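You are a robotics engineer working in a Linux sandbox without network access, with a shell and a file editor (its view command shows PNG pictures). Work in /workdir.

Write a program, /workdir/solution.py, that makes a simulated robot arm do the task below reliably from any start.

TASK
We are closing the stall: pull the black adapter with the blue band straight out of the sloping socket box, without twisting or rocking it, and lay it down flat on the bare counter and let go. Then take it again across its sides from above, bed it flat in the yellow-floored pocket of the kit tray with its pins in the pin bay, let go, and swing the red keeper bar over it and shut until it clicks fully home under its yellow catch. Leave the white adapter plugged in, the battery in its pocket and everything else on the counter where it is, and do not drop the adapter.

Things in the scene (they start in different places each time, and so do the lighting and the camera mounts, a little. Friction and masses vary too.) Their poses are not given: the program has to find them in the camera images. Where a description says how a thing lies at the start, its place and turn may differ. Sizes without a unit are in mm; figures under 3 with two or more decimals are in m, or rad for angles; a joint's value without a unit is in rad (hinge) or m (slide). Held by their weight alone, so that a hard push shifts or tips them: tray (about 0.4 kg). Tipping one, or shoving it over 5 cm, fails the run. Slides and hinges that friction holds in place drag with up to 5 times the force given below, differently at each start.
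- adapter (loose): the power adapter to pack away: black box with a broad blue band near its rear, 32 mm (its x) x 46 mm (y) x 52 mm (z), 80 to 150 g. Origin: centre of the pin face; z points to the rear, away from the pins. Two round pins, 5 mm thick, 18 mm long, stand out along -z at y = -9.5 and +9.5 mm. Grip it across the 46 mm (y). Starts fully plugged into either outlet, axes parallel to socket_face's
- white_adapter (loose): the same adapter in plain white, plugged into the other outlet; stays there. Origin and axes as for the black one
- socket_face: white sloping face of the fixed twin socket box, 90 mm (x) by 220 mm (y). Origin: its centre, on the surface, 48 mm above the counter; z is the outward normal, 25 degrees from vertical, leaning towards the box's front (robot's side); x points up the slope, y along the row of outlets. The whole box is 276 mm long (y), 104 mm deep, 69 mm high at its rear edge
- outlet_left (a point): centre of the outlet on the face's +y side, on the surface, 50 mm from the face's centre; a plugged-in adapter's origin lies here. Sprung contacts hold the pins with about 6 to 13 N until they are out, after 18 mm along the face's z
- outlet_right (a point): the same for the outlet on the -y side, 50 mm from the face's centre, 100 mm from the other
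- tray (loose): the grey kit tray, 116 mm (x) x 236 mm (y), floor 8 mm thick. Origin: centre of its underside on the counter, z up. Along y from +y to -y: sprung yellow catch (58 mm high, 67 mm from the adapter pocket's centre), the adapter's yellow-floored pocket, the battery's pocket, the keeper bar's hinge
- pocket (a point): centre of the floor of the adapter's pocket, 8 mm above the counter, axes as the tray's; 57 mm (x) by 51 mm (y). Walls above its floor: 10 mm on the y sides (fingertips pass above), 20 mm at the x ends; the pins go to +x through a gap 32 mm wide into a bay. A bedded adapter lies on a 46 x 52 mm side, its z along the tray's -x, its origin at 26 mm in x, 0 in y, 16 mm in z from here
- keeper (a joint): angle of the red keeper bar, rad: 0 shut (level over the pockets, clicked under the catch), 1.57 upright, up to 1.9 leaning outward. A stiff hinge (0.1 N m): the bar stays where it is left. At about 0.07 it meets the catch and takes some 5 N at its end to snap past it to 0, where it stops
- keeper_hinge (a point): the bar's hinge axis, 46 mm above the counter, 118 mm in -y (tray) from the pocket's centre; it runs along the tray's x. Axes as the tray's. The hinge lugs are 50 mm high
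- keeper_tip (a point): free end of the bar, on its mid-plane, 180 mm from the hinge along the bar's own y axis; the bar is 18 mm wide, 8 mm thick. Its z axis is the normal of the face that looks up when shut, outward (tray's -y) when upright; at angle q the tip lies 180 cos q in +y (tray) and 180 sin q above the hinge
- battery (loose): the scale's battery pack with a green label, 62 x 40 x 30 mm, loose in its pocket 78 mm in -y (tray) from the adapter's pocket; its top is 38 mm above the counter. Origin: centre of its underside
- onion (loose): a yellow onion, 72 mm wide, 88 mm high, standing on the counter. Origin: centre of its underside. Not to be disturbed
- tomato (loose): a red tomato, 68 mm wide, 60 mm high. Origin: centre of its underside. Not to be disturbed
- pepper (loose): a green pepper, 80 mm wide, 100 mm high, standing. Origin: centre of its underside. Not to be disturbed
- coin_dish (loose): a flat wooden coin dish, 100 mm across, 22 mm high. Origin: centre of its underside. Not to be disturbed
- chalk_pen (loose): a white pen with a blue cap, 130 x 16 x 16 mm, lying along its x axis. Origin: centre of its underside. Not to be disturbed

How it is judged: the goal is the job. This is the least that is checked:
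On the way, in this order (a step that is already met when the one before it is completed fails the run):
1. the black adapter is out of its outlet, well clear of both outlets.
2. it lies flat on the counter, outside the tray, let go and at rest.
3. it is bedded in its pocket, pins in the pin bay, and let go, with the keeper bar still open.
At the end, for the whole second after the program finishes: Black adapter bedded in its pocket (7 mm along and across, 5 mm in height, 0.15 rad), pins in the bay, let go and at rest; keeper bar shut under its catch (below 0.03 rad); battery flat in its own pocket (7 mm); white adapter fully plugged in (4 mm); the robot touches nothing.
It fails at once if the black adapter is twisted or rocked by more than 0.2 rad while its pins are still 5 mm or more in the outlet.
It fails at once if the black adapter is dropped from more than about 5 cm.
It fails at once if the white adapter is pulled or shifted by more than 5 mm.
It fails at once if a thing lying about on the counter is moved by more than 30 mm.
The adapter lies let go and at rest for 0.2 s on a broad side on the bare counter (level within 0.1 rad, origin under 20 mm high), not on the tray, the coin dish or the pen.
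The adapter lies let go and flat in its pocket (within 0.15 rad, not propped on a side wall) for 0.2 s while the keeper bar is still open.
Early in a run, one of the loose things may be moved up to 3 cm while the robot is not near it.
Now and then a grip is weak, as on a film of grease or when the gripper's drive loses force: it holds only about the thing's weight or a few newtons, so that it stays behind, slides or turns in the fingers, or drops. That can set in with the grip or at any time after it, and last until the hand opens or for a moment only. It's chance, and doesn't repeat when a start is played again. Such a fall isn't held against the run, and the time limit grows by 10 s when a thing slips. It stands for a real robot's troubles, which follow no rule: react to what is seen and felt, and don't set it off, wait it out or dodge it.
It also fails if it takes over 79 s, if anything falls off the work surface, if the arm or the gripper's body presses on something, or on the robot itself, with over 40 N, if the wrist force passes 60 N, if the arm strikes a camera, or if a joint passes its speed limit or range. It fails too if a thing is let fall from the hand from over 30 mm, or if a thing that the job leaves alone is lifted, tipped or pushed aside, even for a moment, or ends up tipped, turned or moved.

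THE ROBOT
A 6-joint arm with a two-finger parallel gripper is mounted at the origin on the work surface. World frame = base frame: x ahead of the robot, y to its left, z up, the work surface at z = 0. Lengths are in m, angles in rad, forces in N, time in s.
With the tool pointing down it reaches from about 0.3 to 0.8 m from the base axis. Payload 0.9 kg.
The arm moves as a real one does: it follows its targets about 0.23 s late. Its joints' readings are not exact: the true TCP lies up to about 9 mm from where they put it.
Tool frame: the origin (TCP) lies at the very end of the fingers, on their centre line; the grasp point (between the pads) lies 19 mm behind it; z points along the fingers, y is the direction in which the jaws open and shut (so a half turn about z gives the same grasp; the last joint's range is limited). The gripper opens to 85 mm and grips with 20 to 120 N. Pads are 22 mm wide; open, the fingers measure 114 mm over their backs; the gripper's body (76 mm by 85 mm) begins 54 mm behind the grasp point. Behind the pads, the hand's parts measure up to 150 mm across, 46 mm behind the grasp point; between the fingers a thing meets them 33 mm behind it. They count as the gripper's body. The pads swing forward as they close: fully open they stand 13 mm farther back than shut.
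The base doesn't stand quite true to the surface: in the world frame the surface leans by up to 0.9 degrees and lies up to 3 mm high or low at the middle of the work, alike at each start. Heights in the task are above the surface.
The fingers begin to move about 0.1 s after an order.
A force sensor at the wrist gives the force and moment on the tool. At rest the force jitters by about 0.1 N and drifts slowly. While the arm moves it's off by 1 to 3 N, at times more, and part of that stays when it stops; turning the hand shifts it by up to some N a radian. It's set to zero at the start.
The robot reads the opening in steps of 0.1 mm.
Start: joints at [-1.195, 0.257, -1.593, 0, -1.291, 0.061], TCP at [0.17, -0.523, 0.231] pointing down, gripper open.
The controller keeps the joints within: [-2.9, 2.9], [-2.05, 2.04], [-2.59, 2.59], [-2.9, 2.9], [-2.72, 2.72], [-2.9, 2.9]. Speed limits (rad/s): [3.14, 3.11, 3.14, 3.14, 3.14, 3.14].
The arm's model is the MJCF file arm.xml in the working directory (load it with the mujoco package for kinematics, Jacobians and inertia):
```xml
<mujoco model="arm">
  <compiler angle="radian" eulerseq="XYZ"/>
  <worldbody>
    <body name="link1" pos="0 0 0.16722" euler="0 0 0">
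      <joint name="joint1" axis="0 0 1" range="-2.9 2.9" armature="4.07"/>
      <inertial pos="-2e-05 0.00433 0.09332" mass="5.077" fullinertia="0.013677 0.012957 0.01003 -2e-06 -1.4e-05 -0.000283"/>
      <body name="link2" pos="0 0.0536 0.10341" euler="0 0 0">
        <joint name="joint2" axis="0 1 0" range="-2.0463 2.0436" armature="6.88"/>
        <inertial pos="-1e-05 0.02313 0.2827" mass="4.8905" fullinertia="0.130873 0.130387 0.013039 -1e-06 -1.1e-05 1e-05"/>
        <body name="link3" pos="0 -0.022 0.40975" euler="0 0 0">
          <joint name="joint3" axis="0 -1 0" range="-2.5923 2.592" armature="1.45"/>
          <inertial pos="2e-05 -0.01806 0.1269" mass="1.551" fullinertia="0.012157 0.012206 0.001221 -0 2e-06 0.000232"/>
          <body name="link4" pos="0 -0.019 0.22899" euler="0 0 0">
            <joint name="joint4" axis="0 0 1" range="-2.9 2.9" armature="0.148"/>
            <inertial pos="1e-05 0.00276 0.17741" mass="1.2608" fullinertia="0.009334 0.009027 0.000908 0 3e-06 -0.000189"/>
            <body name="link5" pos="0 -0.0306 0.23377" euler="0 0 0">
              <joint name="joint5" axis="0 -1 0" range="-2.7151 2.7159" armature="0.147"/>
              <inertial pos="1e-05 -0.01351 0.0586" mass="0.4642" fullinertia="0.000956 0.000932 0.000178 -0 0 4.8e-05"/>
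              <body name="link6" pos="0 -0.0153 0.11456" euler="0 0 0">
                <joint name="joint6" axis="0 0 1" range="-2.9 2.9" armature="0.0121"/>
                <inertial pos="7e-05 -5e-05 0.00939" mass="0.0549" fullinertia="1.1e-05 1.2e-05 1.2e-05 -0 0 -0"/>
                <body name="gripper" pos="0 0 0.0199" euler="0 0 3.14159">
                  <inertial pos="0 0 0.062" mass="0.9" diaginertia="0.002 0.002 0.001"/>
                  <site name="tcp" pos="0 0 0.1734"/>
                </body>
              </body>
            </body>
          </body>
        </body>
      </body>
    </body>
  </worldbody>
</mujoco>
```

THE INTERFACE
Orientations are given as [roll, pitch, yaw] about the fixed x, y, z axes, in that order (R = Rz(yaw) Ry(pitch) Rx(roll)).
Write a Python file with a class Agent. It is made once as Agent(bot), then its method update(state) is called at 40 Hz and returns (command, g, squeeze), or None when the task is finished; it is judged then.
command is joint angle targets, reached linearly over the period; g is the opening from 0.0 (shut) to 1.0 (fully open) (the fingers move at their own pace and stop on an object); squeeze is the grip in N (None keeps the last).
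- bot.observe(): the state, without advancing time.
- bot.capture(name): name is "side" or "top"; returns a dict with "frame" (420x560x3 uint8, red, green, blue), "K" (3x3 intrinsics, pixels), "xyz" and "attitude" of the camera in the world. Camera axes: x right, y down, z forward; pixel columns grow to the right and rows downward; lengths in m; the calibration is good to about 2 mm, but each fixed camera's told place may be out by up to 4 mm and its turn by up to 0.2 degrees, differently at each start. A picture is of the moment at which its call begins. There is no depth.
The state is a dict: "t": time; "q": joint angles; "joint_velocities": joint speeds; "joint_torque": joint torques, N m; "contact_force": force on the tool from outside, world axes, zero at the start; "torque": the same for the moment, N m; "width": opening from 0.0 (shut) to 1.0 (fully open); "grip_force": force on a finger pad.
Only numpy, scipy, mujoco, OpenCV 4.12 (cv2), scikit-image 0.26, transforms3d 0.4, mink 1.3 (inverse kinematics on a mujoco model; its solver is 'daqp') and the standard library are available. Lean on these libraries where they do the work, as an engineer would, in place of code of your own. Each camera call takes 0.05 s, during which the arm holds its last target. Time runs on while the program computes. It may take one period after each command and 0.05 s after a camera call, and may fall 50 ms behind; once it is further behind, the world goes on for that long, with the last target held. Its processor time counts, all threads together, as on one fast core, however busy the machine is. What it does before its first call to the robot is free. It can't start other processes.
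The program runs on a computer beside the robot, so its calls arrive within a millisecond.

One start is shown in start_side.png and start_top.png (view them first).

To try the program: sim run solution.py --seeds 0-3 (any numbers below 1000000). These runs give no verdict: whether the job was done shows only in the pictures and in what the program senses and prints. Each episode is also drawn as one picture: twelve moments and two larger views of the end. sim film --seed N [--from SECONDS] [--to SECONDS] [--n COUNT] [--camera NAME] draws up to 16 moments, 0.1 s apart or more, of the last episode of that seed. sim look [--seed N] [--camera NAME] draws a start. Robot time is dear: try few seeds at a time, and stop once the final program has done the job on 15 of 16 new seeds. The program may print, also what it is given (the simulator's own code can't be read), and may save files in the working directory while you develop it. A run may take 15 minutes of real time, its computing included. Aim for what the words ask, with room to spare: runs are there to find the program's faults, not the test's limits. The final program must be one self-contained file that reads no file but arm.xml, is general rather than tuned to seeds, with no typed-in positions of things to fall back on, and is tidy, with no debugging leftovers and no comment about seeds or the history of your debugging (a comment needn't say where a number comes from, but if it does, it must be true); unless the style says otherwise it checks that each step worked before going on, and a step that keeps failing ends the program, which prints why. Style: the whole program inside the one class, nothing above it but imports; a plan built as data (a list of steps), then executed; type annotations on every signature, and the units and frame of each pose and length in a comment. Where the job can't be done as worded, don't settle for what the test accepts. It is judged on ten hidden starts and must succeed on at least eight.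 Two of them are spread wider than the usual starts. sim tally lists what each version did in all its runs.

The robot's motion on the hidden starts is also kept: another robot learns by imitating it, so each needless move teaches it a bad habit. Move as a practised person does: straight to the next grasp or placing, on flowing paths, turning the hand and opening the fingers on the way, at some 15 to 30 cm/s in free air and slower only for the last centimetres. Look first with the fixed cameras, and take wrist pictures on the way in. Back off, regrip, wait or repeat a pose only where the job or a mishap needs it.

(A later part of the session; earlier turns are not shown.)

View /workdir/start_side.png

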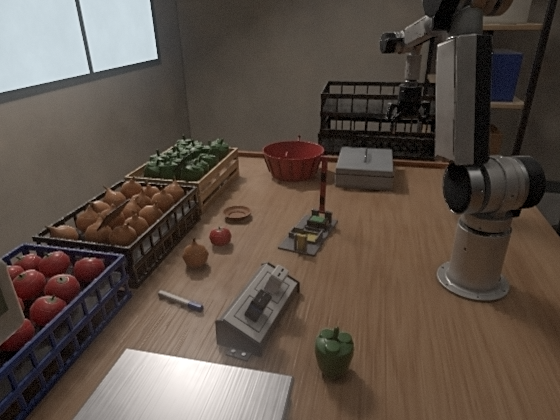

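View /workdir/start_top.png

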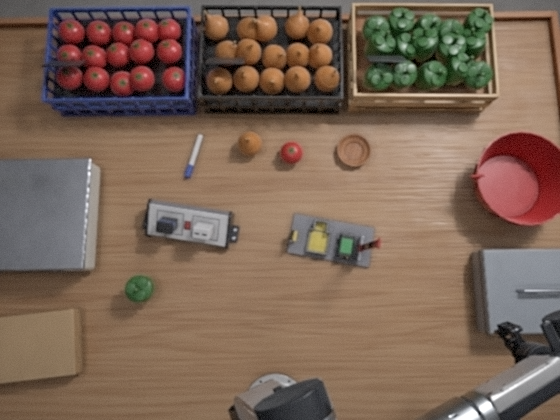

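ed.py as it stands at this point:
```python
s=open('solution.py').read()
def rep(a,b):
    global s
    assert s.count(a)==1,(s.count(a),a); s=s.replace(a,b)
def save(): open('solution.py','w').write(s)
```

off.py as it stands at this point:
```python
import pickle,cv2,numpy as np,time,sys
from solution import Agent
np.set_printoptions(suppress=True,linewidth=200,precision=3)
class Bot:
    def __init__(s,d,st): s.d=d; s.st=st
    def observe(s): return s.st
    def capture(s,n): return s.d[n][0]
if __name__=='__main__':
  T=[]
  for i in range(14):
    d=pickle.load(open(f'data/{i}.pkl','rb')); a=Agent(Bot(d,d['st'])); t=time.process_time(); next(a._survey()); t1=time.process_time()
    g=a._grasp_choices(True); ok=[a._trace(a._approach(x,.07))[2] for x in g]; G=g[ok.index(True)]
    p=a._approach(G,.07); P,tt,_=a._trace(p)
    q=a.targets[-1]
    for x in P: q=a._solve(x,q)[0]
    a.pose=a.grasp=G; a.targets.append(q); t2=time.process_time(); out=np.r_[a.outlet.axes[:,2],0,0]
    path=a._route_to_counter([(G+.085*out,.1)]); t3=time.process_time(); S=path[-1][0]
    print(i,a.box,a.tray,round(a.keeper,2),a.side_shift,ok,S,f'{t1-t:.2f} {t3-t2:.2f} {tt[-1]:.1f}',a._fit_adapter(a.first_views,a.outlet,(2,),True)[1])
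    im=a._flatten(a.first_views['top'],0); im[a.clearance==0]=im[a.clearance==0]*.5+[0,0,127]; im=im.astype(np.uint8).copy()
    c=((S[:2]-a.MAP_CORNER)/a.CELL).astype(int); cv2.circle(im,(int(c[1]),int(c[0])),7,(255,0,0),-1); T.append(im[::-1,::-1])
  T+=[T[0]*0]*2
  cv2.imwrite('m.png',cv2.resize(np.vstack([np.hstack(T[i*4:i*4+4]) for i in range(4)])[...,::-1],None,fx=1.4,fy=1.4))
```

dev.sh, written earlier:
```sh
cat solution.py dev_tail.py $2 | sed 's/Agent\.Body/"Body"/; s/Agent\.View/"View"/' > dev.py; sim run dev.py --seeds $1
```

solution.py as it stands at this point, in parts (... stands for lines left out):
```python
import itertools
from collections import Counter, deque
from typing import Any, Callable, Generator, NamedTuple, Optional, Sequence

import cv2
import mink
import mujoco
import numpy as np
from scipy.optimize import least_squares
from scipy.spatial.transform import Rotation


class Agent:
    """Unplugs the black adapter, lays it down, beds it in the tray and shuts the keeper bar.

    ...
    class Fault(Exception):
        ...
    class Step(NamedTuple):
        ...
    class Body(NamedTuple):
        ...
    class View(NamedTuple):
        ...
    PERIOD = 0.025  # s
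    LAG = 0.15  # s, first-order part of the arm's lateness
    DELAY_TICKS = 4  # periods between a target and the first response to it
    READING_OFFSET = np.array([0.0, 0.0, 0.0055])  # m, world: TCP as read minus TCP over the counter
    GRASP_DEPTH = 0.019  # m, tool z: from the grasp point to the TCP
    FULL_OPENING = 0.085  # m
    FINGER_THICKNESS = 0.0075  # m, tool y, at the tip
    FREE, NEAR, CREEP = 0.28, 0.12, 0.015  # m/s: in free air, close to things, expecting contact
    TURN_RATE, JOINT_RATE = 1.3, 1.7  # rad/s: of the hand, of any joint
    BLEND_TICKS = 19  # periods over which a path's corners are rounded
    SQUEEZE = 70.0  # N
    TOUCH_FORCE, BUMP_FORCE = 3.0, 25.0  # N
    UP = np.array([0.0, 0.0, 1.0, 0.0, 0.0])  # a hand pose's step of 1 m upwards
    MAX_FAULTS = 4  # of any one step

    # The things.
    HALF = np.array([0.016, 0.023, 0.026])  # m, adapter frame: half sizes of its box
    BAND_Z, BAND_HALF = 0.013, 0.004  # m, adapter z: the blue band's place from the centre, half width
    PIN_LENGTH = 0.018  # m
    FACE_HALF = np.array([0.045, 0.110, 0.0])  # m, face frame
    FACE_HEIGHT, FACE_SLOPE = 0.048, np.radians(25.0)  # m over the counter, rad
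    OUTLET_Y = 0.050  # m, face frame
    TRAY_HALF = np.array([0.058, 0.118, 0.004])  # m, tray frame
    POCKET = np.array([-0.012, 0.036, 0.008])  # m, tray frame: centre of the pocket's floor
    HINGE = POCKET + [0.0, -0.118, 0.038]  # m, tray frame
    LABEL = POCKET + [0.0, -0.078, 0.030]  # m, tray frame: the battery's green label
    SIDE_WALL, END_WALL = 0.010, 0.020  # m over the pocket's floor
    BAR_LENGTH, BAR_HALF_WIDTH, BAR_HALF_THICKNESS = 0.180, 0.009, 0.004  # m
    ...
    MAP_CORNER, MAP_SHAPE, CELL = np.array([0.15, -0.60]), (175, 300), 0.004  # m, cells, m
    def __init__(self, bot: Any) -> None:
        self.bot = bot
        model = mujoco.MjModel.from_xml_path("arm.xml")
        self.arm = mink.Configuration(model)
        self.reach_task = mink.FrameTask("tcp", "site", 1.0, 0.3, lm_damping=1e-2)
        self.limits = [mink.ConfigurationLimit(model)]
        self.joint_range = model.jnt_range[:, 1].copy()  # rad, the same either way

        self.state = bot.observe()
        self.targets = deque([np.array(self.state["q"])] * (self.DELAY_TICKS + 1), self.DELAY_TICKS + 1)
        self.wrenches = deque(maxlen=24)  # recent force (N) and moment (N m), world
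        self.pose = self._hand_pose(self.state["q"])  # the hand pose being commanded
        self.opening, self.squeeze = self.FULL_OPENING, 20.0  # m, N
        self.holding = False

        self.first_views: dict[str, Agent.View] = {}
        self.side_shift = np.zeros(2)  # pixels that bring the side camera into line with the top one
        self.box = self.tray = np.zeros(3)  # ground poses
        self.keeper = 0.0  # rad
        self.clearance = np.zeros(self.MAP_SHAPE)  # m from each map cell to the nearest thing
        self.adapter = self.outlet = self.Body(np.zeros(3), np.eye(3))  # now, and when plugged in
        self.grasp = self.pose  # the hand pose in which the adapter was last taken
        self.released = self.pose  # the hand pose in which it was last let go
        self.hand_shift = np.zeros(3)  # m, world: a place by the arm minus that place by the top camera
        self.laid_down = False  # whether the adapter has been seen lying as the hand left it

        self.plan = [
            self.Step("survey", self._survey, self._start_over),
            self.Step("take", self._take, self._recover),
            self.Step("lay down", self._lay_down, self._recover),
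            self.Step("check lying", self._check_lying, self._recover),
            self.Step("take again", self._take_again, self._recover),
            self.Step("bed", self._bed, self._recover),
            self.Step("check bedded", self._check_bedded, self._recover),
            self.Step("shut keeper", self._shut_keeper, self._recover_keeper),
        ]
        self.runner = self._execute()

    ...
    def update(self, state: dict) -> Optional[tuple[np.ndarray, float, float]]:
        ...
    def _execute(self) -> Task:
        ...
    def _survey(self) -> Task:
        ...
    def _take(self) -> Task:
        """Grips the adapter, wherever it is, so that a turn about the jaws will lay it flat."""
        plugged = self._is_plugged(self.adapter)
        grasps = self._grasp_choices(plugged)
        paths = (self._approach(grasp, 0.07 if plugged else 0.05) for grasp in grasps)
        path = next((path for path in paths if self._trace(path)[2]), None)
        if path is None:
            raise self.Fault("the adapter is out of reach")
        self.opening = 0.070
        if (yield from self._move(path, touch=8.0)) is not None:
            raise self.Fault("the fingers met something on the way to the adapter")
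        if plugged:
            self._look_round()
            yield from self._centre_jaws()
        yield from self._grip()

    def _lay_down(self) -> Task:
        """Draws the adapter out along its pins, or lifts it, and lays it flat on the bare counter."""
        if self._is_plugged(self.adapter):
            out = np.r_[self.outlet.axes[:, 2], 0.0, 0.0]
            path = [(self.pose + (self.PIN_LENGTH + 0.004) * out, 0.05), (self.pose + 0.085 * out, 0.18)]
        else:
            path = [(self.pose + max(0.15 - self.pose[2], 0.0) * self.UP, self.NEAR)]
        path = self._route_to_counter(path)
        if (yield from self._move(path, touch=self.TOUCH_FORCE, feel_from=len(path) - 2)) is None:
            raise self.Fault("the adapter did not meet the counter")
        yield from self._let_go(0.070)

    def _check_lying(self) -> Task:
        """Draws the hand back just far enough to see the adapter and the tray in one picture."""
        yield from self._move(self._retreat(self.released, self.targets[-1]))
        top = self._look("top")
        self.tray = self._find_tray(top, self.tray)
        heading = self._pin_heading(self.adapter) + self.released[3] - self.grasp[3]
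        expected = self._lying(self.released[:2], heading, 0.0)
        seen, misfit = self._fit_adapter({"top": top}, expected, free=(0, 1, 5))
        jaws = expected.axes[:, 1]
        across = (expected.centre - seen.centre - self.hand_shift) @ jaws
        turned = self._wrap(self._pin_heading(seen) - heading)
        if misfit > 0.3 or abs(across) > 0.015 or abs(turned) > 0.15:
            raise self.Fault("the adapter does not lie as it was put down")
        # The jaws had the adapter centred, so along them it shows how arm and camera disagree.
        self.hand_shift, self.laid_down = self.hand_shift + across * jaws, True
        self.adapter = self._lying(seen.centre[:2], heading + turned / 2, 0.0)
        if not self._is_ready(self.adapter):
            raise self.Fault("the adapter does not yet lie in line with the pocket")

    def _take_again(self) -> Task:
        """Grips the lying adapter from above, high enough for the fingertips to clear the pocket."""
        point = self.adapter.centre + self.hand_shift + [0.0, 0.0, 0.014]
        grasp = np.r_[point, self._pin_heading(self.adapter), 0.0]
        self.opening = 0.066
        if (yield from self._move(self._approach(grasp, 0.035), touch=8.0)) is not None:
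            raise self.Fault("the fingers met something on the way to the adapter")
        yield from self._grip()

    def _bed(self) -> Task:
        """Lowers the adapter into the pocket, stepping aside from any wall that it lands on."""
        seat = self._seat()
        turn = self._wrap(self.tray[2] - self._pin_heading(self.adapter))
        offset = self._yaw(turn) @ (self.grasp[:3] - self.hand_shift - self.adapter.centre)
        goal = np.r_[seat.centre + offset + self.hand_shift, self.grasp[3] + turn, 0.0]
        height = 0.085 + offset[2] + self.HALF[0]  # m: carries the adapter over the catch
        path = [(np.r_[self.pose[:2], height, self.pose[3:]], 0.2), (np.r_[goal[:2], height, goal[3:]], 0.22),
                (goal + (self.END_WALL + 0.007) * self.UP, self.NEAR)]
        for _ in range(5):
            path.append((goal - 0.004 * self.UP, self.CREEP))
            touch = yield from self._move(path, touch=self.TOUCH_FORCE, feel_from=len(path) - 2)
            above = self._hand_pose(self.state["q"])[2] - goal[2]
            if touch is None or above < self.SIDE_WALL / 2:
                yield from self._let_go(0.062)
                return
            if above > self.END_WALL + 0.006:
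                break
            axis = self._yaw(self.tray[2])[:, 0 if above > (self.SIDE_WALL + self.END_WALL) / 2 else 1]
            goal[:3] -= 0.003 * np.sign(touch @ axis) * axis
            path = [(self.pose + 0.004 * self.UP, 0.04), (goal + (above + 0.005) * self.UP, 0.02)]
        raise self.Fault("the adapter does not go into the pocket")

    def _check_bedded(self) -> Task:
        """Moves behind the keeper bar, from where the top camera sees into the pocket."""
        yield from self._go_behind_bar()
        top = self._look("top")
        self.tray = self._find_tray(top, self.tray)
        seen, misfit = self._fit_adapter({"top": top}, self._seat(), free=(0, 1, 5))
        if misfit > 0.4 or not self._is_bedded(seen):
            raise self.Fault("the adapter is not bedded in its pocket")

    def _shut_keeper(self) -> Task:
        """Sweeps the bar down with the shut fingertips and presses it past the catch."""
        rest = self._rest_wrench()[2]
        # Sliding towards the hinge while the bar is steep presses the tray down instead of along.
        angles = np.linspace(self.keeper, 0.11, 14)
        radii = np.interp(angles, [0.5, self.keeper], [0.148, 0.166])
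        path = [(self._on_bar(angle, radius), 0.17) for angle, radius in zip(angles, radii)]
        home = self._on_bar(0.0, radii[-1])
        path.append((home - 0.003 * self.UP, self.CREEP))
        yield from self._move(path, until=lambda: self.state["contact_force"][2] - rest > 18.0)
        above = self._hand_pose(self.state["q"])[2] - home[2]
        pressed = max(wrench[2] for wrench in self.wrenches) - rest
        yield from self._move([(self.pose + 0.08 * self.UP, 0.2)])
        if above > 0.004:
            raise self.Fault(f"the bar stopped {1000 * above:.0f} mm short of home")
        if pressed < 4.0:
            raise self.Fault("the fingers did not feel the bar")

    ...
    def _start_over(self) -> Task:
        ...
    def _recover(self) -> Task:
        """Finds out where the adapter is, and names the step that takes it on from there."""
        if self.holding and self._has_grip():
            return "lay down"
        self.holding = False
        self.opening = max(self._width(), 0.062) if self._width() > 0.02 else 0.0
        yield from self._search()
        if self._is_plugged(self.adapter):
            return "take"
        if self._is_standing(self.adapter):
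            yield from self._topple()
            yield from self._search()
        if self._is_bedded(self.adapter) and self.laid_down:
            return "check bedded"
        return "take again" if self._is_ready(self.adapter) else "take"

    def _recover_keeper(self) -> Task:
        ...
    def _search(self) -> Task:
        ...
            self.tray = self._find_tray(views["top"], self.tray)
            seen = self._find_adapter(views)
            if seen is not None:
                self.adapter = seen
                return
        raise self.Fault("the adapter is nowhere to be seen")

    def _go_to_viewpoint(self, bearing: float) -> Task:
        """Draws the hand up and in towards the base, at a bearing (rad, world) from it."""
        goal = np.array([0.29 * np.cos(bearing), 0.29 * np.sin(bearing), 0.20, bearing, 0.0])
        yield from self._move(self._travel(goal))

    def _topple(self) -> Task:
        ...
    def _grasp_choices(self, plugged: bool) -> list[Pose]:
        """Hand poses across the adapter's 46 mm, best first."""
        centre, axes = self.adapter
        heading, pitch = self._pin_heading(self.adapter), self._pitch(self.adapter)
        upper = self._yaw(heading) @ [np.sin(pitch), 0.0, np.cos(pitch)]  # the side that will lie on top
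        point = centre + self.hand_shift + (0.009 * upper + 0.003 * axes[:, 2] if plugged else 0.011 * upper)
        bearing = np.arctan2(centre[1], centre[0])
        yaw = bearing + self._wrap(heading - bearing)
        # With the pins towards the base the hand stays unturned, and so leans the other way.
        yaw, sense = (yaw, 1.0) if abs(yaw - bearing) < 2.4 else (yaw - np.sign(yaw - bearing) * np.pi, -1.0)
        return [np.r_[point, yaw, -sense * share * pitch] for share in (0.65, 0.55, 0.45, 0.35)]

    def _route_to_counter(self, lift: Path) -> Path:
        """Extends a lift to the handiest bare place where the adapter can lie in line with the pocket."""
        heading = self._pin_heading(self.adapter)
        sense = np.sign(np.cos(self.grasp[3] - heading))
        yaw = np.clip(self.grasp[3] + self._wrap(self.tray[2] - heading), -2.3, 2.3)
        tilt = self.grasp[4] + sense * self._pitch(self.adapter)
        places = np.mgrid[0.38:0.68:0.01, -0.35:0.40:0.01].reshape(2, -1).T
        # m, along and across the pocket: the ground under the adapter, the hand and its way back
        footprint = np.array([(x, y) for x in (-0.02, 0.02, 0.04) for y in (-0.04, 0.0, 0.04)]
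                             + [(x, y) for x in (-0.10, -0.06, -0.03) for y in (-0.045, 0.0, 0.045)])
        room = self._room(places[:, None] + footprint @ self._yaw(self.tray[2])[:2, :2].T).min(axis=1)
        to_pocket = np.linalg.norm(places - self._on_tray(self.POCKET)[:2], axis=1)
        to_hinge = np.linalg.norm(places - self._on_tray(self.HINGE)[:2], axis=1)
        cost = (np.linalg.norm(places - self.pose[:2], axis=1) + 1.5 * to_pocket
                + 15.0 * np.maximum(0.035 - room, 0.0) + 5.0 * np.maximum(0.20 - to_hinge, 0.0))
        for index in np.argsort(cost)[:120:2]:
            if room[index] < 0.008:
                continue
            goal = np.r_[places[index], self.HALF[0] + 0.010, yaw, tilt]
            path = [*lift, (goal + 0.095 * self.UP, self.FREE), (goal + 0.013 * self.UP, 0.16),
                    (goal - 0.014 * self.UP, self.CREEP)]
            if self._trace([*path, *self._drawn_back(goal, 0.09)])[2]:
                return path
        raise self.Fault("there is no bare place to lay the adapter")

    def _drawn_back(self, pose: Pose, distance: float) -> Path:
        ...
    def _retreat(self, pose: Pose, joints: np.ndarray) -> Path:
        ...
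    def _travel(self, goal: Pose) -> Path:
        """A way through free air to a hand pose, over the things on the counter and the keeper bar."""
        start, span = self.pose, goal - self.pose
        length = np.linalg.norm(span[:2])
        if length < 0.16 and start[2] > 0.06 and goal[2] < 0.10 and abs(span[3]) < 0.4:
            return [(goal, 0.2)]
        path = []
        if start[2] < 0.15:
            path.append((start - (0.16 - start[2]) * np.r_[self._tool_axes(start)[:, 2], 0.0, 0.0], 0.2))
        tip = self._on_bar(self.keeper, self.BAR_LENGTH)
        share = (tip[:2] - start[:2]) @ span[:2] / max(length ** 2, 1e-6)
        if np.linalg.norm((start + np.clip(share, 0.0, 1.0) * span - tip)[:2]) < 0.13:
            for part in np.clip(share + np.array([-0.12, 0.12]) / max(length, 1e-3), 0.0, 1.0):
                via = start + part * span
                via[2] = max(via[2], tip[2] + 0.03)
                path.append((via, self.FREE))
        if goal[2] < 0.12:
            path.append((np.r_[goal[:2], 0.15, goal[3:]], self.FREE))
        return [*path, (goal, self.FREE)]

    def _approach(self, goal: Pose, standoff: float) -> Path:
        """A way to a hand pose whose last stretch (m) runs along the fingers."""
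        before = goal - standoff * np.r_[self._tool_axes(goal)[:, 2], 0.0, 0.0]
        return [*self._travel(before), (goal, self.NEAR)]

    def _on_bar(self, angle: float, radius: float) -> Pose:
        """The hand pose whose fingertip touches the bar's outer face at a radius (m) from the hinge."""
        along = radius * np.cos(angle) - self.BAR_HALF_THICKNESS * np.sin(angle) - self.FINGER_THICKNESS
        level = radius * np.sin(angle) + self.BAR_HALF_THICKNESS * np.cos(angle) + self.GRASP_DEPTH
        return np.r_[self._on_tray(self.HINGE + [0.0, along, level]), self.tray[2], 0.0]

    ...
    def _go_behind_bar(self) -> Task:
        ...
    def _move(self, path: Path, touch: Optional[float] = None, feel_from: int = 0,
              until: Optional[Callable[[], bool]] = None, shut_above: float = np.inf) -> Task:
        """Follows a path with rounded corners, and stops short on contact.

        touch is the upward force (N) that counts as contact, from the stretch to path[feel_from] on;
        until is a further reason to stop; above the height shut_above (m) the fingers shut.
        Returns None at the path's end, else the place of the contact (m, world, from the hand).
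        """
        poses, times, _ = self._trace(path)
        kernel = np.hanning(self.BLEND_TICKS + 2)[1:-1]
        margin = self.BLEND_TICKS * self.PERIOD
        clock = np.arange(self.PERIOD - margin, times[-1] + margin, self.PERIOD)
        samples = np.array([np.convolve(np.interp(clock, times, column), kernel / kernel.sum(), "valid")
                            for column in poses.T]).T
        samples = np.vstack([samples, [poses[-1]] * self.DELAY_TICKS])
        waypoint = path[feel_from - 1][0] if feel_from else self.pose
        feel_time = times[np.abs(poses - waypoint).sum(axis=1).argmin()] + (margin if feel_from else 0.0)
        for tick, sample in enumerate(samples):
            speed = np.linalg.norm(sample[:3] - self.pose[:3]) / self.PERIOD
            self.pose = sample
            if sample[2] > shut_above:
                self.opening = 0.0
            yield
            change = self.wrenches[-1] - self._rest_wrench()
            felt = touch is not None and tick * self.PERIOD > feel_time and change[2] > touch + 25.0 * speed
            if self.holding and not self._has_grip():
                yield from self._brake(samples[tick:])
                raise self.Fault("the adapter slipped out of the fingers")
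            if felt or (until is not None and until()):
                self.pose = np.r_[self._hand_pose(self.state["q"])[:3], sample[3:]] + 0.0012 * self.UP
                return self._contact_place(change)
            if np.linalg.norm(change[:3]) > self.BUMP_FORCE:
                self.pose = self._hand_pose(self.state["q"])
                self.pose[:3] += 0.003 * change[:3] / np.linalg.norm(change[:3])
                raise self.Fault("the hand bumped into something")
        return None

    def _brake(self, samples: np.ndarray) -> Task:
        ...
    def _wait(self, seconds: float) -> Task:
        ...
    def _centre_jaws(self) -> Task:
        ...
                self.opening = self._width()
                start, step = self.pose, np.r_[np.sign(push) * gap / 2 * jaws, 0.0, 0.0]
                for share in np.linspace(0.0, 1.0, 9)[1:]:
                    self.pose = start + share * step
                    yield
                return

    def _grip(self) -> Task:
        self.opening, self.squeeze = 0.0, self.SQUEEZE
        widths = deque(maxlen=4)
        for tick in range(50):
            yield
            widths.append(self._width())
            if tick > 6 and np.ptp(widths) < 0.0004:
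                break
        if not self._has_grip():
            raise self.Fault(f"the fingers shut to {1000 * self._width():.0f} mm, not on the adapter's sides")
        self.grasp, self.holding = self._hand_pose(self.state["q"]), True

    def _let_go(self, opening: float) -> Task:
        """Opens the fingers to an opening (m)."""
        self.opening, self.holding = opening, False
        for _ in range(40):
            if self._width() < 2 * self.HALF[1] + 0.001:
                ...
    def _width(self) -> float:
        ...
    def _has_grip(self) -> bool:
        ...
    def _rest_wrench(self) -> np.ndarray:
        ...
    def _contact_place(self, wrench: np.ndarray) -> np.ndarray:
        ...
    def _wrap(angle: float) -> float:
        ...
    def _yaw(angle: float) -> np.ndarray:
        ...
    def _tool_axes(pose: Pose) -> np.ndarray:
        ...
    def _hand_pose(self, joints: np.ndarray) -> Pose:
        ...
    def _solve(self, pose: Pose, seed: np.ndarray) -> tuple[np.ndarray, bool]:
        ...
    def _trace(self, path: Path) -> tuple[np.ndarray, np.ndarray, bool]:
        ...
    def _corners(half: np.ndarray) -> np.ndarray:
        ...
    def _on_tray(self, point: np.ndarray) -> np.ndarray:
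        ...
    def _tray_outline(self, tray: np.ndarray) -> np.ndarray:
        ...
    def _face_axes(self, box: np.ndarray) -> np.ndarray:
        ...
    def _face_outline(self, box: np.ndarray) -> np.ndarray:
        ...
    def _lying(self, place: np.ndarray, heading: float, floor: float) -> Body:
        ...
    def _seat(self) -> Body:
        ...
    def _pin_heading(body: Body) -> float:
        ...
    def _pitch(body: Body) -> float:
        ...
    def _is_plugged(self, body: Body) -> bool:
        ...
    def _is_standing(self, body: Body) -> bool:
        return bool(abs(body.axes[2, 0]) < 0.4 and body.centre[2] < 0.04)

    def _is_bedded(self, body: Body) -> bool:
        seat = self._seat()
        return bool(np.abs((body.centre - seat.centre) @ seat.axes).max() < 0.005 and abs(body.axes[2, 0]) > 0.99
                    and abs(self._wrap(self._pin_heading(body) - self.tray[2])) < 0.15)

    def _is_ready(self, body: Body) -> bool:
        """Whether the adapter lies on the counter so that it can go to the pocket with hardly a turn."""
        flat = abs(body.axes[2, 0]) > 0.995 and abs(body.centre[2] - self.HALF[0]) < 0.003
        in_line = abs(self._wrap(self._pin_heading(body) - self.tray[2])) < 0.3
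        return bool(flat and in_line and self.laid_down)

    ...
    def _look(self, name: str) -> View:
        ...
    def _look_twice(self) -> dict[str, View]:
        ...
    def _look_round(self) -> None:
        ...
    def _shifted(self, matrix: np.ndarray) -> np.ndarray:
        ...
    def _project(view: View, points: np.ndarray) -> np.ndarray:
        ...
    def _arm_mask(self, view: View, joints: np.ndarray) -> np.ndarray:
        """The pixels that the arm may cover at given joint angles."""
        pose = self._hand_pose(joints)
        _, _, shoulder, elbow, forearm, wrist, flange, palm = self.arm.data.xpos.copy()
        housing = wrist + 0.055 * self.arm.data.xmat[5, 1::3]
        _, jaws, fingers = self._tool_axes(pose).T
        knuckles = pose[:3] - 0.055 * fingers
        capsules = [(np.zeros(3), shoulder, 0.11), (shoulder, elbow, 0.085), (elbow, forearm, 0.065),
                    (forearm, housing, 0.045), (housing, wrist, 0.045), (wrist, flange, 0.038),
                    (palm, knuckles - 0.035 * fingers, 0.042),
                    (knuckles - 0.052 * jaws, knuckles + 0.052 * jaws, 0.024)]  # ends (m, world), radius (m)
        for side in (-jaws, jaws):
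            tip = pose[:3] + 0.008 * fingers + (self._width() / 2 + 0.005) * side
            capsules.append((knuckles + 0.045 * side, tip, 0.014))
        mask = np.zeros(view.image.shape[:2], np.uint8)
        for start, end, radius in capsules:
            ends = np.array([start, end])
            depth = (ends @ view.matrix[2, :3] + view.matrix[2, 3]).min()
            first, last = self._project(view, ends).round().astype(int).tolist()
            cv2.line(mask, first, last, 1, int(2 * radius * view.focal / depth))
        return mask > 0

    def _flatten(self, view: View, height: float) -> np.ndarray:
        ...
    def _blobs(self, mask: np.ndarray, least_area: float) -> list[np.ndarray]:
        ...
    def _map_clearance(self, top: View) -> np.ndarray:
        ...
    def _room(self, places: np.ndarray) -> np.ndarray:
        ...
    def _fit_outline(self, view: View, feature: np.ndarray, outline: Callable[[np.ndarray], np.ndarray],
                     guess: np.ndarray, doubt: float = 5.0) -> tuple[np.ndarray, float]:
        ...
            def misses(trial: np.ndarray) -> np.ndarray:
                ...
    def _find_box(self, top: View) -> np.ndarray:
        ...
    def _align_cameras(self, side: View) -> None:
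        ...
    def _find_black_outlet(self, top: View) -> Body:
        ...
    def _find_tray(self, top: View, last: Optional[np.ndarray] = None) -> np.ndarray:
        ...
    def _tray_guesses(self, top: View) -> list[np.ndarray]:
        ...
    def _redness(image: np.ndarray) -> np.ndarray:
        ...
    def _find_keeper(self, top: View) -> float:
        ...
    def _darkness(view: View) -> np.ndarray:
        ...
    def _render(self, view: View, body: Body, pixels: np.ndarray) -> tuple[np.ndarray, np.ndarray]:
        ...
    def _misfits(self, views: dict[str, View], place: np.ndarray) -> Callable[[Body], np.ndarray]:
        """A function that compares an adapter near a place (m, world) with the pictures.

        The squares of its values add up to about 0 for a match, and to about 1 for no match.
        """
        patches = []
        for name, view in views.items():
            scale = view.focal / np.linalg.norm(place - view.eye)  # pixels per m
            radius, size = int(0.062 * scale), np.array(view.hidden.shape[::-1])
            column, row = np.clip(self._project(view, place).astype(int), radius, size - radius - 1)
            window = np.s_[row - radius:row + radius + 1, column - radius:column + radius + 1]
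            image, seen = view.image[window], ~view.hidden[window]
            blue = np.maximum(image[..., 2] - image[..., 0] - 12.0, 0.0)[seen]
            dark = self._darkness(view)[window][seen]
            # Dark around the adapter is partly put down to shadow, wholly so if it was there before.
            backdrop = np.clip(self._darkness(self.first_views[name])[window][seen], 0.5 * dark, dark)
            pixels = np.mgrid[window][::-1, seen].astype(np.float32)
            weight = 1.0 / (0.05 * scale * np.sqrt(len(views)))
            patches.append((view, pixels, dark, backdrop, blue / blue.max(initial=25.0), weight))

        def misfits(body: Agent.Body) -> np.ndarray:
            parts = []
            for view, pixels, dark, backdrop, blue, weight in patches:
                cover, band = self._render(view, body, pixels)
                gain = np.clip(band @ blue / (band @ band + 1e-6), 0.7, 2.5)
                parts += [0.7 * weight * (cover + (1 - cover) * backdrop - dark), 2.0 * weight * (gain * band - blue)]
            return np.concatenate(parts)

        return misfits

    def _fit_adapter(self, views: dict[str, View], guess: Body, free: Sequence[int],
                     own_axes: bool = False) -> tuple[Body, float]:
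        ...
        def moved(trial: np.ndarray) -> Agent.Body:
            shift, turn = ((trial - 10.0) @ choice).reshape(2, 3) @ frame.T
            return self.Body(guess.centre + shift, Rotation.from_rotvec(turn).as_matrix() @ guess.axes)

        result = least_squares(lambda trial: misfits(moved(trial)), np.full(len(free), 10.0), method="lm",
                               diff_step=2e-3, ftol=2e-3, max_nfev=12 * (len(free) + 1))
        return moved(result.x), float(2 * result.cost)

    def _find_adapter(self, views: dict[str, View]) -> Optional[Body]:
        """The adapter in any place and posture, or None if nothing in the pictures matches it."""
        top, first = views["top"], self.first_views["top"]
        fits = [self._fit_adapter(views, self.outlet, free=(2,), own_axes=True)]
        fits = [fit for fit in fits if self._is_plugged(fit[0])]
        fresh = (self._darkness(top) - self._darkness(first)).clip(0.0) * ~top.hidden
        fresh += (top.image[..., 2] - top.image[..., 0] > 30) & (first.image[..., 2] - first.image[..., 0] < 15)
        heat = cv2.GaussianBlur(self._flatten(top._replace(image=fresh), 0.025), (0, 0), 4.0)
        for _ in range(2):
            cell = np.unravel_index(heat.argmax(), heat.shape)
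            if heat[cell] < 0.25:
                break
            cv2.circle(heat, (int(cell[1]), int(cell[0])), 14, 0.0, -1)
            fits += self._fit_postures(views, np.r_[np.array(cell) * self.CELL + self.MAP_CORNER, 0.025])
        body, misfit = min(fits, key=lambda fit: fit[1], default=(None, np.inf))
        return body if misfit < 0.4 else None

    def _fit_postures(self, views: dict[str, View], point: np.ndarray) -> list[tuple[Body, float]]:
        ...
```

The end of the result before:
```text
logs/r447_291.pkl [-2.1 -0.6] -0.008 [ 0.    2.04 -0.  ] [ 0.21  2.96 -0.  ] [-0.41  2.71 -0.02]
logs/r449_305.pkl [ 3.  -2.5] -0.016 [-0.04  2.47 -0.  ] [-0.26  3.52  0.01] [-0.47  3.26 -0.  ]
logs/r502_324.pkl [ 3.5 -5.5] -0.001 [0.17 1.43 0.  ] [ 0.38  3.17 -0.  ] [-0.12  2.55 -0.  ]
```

```bash
cd /workdir; python - <<'E'
from ed import *
rep("from scipy.optimize","from scipy.linalg import null_space\nfrom scipy.optimize")
rep('''(shoulder, elbow, 0.085), (elbow, forearm, 0.065),
                    (forearm, housing, 0.045), (housing, wrist, 0.045), (wrist, flange, 0.038),''',
'''(shoulder, elbow + 0.04 * elbow_axis, 0.075),
                    (elbow, elbow + 0.07 * elbow_axis, 0.07), (elbow - 0.02 * elbow_axis, forearm, 0.048),
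                    (forearm, wrist + 0.03 * wrist_axis, 0.038), (wrist, wrist + 0.06 * wrist_axis, 0.045),
                    (wrist, flange, 0.038),''')
rep("        housing = wrist + 0.055 * self.arm.data.xmat[5, 1::3]\n","        elbow_axis, wrist_axis = self.arm.data.xmat[[3, 5], 1::3]\n")
rep("    SQUEEZE = 70.0  # N\n","    PULL_SQUEEZE, CARRY_SQUEEZE = 60.0, 40.0  # N\n")
rep("        self.holding = False\n\n        self.first","        self.holding = False\n        self.grip_faltered = False  # whether the pads have lost force since they last closed\n\n        self.first")
rep('''            yield from self._centre_jaws()
        yield from self._grip()
''','''            yield from self._centre_jaws()
        yield from self._grip(self.PULL_SQUEEZE if plugged else self.CARRY_SQUEEZE)
''')
rep('''        paths = (self._approach(grasp, 0.07 if plugged else 0.05) for grasp in grasps)
''','''        paths = (self._approach(grasp, 0.07) if plugged else self._wary_approach(grasp) for grasp in grasps)
''')
rep('''        if (yield from self._move(path, touch=8.0)) is not None:
            raise self.Fault("the fingers met something on the way to the adapter")
        if plugged:
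''','''        # An adapter that has fallen among other things is gripped as deep as the fingers get.
        touch = yield from self._move(path, touch=8.0 if plugged else 4.0, feel_from=len(path) - 2)
        if plugged:
            if touch is not None:
                raise self.Fault("the fingers met something on the way to the adapter")
''')
rep('''            raise self.Fault("the fingers met something on the way to the adapter")
        yield from self._grip()
''','''            raise self.Fault("the fingers met something on the way to the adapter")
        yield from self._grip(self.CARRY_SQUEEZE)
''')
rep('''    def _on_bar(''','''    def _wary_approach(self, goal: Pose) -> Path:
        """An approach that creeps where the fingers might meet something."""
        return [*self._approach(goal - 0.028 * np.r_[self._tool_axes(goal)[:, 2], 0.0, 0.0], 0.03), (goal, 0.02)]

    def _on_bar(''')
rep('''        point = centre + self.hand_shift + (0.009 * upper + 0.003 * axes[:, 2] if plugged else 0.011 * upper)
''','''        raised = centre[2] > self.HALF[0] + 0.003  # off the counter its height is less certain
        point = centre + self.hand_shift
        point += 0.009 * upper + 0.003 * axes[:, 2] if plugged else (0.004 if raised else 0.009) * upper
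''')
rep('''touch=self.TOUCH_FORCE, feel_from=len(path) - 2)) is None:''','''touch=self.TOUCH_FORCE, feel_from=len(path) - 3)) is None:''')
rep('''            path = [*lift, (goal + 0.095 * self.UP, self.FREE), (goal + 0.013 * self.UP, 0.16),
                    (goal - 0.014 * self.UP, self.CREEP)]
''','''            doubt = 0.0 if self._is_plugged(self.adapter) else 0.012  # m, of the adapter's height in the hand
            path = [*lift, (goal + 0.095 * self.UP, self.FREE), (goal + (0.024 + doubt) * self.UP, 0.18),
                    (goal + (0.009 + doubt) * self.UP, 0.05), (goal - (0.016 + doubt) * self.UP, self.CREEP)]
''')
rep('''        seen, misfit = self._fit_adapter({"top": top}, expected, free=(0, 1, 5))
        jaws''','''        seen, misfit = self._fit_adapter({"top": top}, expected, free=(0, 1, 5))
        seen = self._pinpoint(top, seen)
        jaws''')
rep("height = 0.085 + offset[2]","height = 0.078 + offset[2]")
rep('''                yield from self._let_go(0.062)
                return
''','''                yield from self._let_go(0.062)
                if touch is None or abs(above) > 0.002 or self.grip_faltered:
                    raise self.Fault("the adapter may have slid in the fingers")
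                return
''')
rep("radii = np.interp(angles, [0.5, self.keeper], [0.148, 0.166])","radii = np.interp(angles, [0.5, max(self.keeper, 1.0)], [0.148, 0.166])")
rep('''        if self._is_bedded(self.adapter) and self.laid_down:
            return "check bedded"
''','''        if self._is_bedded(self.adapter) and self.laid_down:
            return "check bedded" if (yield from self._feels_flat()) else "take"
''')
rep('''    def _go_to_viewpoint(''','''    def _feels_flat(self) -> Task:
        """Touches the top of the adapter in its pocket, and returns whether it lies on the floor."""
        flat = np.r_[self._seat().centre + self.hand_shift + [0.0, 0.0, self.HALF[0] + self.GRASP_DEPTH],
                     self.tray[2], 0.0]
        self.opening = 0.0
        path = self._wary_approach(flat - 0.004 * self.UP)
        yield from self._move(path, touch=self.TOUCH_FORCE, feel_from=len(path) - 2)
        above = self._hand_pose(self.state["q"])[2] - flat[2]
        self.adapter = self._lying(self.adapter.centre[:2], self.tray[2], self.POCKET[2] + max(above, 0.0))
        return above < 0.003

    def _go_to_viewpoint(''')
rep("if length < 0.16 and start[2] > 0.06 and goal[2] < 0.10 and abs(span[3]) < 0.4:","if length < 0.2 and 0.075 < start[2] < 0.10 and goal[2] < 0.075 and abs(span[3]) < 0.1:")
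rep('''            if self.holding and not self._has_grip():
''','''            self.grip_faltered |= self.holding and self.state["grip_force"] < self.squeeze / 2
            if self.holding and not self._has_grip():
''')
rep('''            speed = np.linalg.norm(sample[:3] - self.pose[:3]) / self.PERIOD
''','''            velocity = (sample[:3] - self.pose[:3]) / self.PERIOD
            speed = np.linalg.norm(velocity)
''')
rep("if np.linalg.norm(change[:3]) > self.BUMP_FORCE:","if np.linalg.norm(change[:3]) > self.BUMP_FORCE and change[:3] @ velocity < 0.0:")
rep('''    def _grip(self) -> Task:
        self.opening, self.squeeze = 0.0, self.SQUEEZE
        widths = deque(maxlen=4)
        for tick in range(50):
            yield
            widths.append(self._width())
            if tick > 6 and np.ptp(widths) < 0.0004:
                break
        if not self._has_grip():
            raise self.Fault(f"the fingers shut to {1000 * self._width():.0f} mm, not on the adapter's sides")
        self.grasp, self.holding = self._hand_pose(self.state["q"]), True
''','''    def _grip(self, squeeze: float) -> Task:
        """Closes the fingers on the adapter with a force (N), and checks the opening and the pads' force."""
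        for _ in range(3):
            self.opening, self.squeeze = 0.0, squeeze
            widths = deque(maxlen=4)
            for tick in range(60):
                yield
                widths.append(self._width())
                if tick > 6 and np.ptp(widths) < 0.0004:
                    break
            if not self._has_grip():
                raise self.Fault(f"the fingers shut to {1000 * self._width():.0f} mm, not on the adapter's sides")
            if self.state["grip_force"] > squeeze / 2:
                self.grasp, self.holding, self.grip_faltered = self._hand_pose(self.state["q"]), True, False
                return
            yield from self._let_go(0.062)
        raise self.Fault("the fingers have no force")
''')
rep('''        patches = []
        for name, view in views.items():
''','''        patches = []
        for name, view in views.items():
''')
rep('''            blue = np.maximum(image[..., 2] - image[..., 0] - 12.0, 0.0)[seen]
''','''            in_sight = seen[radius // 2:-radius // 2, radius // 2:-radius // 2].mean()
            if in_sight < 0.4:
                continue
            blue = np.maximum(image[..., 2] - image[..., 0] - 12.0, 0.0)[seen]
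''')
rep("weight = 1.0 / (0.05 * scale * np.sqrt(len(views)))","weight = 1.0 / (0.05 * scale * np.sqrt(in_sight))")
rep("            return np.concatenate(parts)\n","            return np.concatenate(parts) / np.sqrt(len(patches)) if patches else np.ones(6)\n")
rep('''    def _find_adapter(self, views''','''    def _pinpoint(self, top: View, body: Body) -> Body:
        """Refines the pose of the adapter lying on bare wood, using only colours that no shadow changes."""
        column, row = self._project(top, body.centre).astype(int)
        window = np.s_[row - 17:row + 18, column - 17:column + 18]
        seen = ~top.hidden[window]
        wood = np.median(self.first_views["top"].image[window], axis=(0, 1))
        colours = top.image[window][seen] @ null_space(wood[None])
        pixels = np.mgrid[window][::-1, seen].astype(np.float32)
        start, unit = np.r_[body.centre[:2], self._pin_heading(body)], np.array([0.003, 0.003, 0.1])  # m, m, rad

        def moved(trial: np.ndarray) -> Agent.Body:
            x, y, heading = start + (trial - 10.0) * unit
            return self._lying(np.array([x, y]), heading, 0.0)

        def misfits(trial: np.ndarray) -> np.ndarray:
            layers = np.c_[*self._render(top, moved(trial), pixels), np.ones(len(colours))]
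            return (layers @ np.linalg.lstsq(layers, colours, rcond=None)[0] - colours).ravel()

        if seen.mean() < 0.5:
            return body
        return moved(least_squares(misfits, np.full(3, 10.0), diff_step=2e-3, ftol=1e-4, max_nfev=12).x)

    def _find_adapter(self, views''')
rep('''        fits = [self._fit_adapter(views, self.outlet, free=(2,), own_axes=True)]
''','''        seated, misfit = self._fit_adapter({"top": top}, self._seat(), free=(0, 1, 5))
        if misfit < 0.25 and self._is_bedded(seated):
            return seated
        fits = [self._fit_adapter(views, self.outlet, free=(2,), own_axes=True)]
''')
rep('''        return body if misfit < 0.4 else None
''','''        if misfit > 0.35:
            return None
        return self._pinpoint(top, body) if self._is_lying(body) else body
''')
rep('''    def _is_ready(self, body: Body) -> bool:''','''    def _is_lying(self, body: Body) -> bool:
        return bool(abs(body.axes[2, 0]) > 0.995 and abs(body.centre[2] - self.HALF[0]) < 0.003)

    def _is_ready(self, body: Body) -> bool:''')
rep("        flat = abs(body.axes[2, 0]) > 0.995 and abs(body.centre[2] - self.HALF[0]) < 0.003\n","")
rep("return bool(flat and in_line and self.laid_down)","return bool(self._is_lying(body) and in_line and self.laid_down)")
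rep("if misfit > 0.4 or not self._is_bedded(seen)","if misfit > 0.3 or not self._is_bedded(seen)")
save()
E
cat >> dev_tail.py <<'E'
    def _pinpoint(s,top,b):
        r=Base._pinpoint(s,top,b); print('pin',((r.centre-s.released[:3])@s._yaw(s.tray[2])*1000).round(1)[:2],round(s._wrap(s._pin_heading(r)-s.released[3]),3),end=' '); return r
E
python off.py | awk '{print $1,$NF}' | tr '\n' ' '; python fv.py; sh dev.sh 0-3
```

```text
0 0.19268049235144885 1 0.22516021170777775 2 0.11801695905096596 3 0.13316680692841673 4 0.1389187189681752 5 0.11159516971930765 6 0.16252881440107242 7 0.12618798260978561 8 0.2600039629388883 9 0.13150179221068592 10 0.38251643227482235 11 0.16384810520727544 12 0.09174917769443412 13 0.1282022672387224 0.12256263632259272
0.16366276079198666 [-0.417  3.758  0.   ]
0.1067273803120254
0.11356410346063592 [-0.906 -0.368  0.   ]
found Body(centre=array([ 0.583, -0.258,  0.024]), axes=array([[ 0.   ,  0.229, -0.973],
       [-0.   ,  0.973,  0.229],
       [ 1.   ,  0.   ,  0.   ]]))
[np.float64(0.12), np.float64(0.14), np.float64(0.19), np.float64(0.2)]
0.1187983727287371
0.13342734682994853 [0.013 0.972 0.   ]
found Body(centre=array([ 0.484, -0.091,  0.024]), axes=array([[ 0.   , -0.268, -0.964],
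       [ 0.   ,  0.964, -0.268],
       [ 1.   ,  0.   ,  0.   ]]))
[np.float64(0.13), np.float64(0.13), np.float64(0.3), np.float64(0.29)]
seed 0: ran (23.32 s)
  peaks (forces smoothed over 0.04 s; joint_speed as a share of its limit): {'wrist_N': 21.69, 'joint_speed': 0.51}
  printed:
    [0.0 survey] [0.1 take] centred 1.9 [5.2 lay down] touch z 27.2 at [47. 13.] [-1.1  1.   7.4] [9.1 check lying] fit [ 3.1 -2.6  0. ] -0.016 0.12 tray [ 427.3 -289.3  214.1]
    pin [2.9 0.9] 0.004 [10.3 take again] [11.9 bed] touch z 38.5 at [-17.  -7.] [-0.3  1.8 14.9] [15.8 check bedded] fit [-0.4 -0.9  0. ] -0.008 0.19 tray [ 427.3 -289.2  216.2]
    [18.1 shut keeper] touch z 69.1 at [ 2. -5.] [-3.3  1.6 15.8] 21.9 s: the adapter is bedded and the keeper bar is shut.
    logs/r449_305.pkl
seed 1: ran (23.57 s)
  peaks (forces smoothed over 0.04 s; joint_speed as a share of its limit): {'wrist_N': 21.26, 'joint_speed': 0.37}
  printed:
    [0.0 survey] [0.1 take] centred 0.0 [5.2 lay down] touch z 23.6 at [50. 33.] [-1.8 -0.5  8.3] [9.3 check lying] fit [-2.7  0.2  0. ] -0.016 0.1 tray [ 588.2 -295.5 -216.7]
    pin [-3.   1.1] 0.005 [10.4 take again] [12.1 bed] touch z 38.4 at [ 14. -27.] [-0.3  0.9  5.4] [15.9 check bedded] fit [-0.6  2.   0. ] -0.009 0.12 tray [ 588.1 -294.9 -218. ]
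    [18.1 shut keeper] touch z 68.9 at [-6. -3.] [-4.8  2.4 16.6] 22.2 s: the adapter is bedded and the keeper bar is shut.
    logs/r447_291.pkl
seed 2: ran (22.83 s, 0.08 s of it while the program computed)
  peaks (forces smoothed over 0.04 s; joint_speed as a share of its limit): {'wrist_N': 22.82, 'joint_speed': 0.46}
  printed:
    [0.0 survey] [0.1 take] centred 0.0 [5.3 lay down] touch z 31.1 at [39. 27.] [-1.7  0.  12.3] [8.7 check lying] fit [ 3.  -5.4  0. ] -0.016 0.12 tray [ 505.9 -122.7  282.9]
    pin [ 3.4 -1.9] 0.005 [9.8 take again] [11.4 bed] touch z 38.1 at [ -6. -17.] [-2.4  1.2 12.2] [15.1 check bedded] fit [-0.7 -2.1  0. ] -0.011 0.14 tray [ 505.8 -121.6  283.8]
    [17.4 shut keeper] touch z 68.8 at [-7. -3.] [-2.7 -2.1 11.3] 21.4 s: the adapter is bedded and the keeper bar is shut.
    logs/r502_324.pkl
seed 3: ran (35.73 s)
  peaks (forces smoothed over 0.04 s; joint_speed as a share of its limit): {'wrist_N': 22.93, 'joint_speed': 0.49}
  printed:
    [0.0 survey] [0.1 take] centred 5.1 [4.9 lay down] touch z 26.8 at [54. 10.] [-2.4  0.4  9.9] [8.5 check lying] fit [ 2.9 -9.4  0. ] -0.01 0.13 tray [ 568.6 -258.4 -130.5]
    pin [ 3.5 -5.7] 0.008 [9.6 take again] [11.3 bed] touch z 44.1 at [ 21. -17.] [-2.8  1.   8.4] touch z 43.8 at [ 16. -10.] [-3.5  1.  16.6] touch z 43.8 at [ 26. -10.] [-5.3  1.7 17.4] touch z 43.7 at [30. -3.] [-5.6  0.9 18.1] 17.4 s, bed: the hand bumped into something
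    [17.4 recover] [17.4 lay down] 17.5 s, lay down: the hand bumped into something
    [17.5 recover] [17.5 lay down] touch z 35.8 at [  9. -12.] [-1.4  0.5  9.4] [20.8 check lying] fit [-1.6 -7.3  0. ] -0.021 0.13 tray [ 566.9 -249.8 -132.5]
    pin [-1.2 -3.8] 0.012 [22.2 take again] [24.1 bed] touch z 38.0 at [ 13. -24.] [-0.4  1.2  5.8] [27.7 check bedded] fit [ 0.2 -4.5  0. ] -0.024 0.17 tray [ 567.  -249.6 -132.2]
    [30.0 shut keeper] touch z 68.9 at [-5.  7.] [-4.6 -0.7 15.7] 34.3 s: the adapter is bedded and the keeper bar is shut.
    logs/r465_214.pkl
seed 0 drawn, picture: /workdir/pics/film_31_0.png
seed 1 drawn, picture: /workdir/pics/film_31_1.png
seed 2 drawn, picture: /workdir/pics/film_31_2.png
seed 3 drawn, picture: /workdir/pics/film_31_3.png
4 run
```

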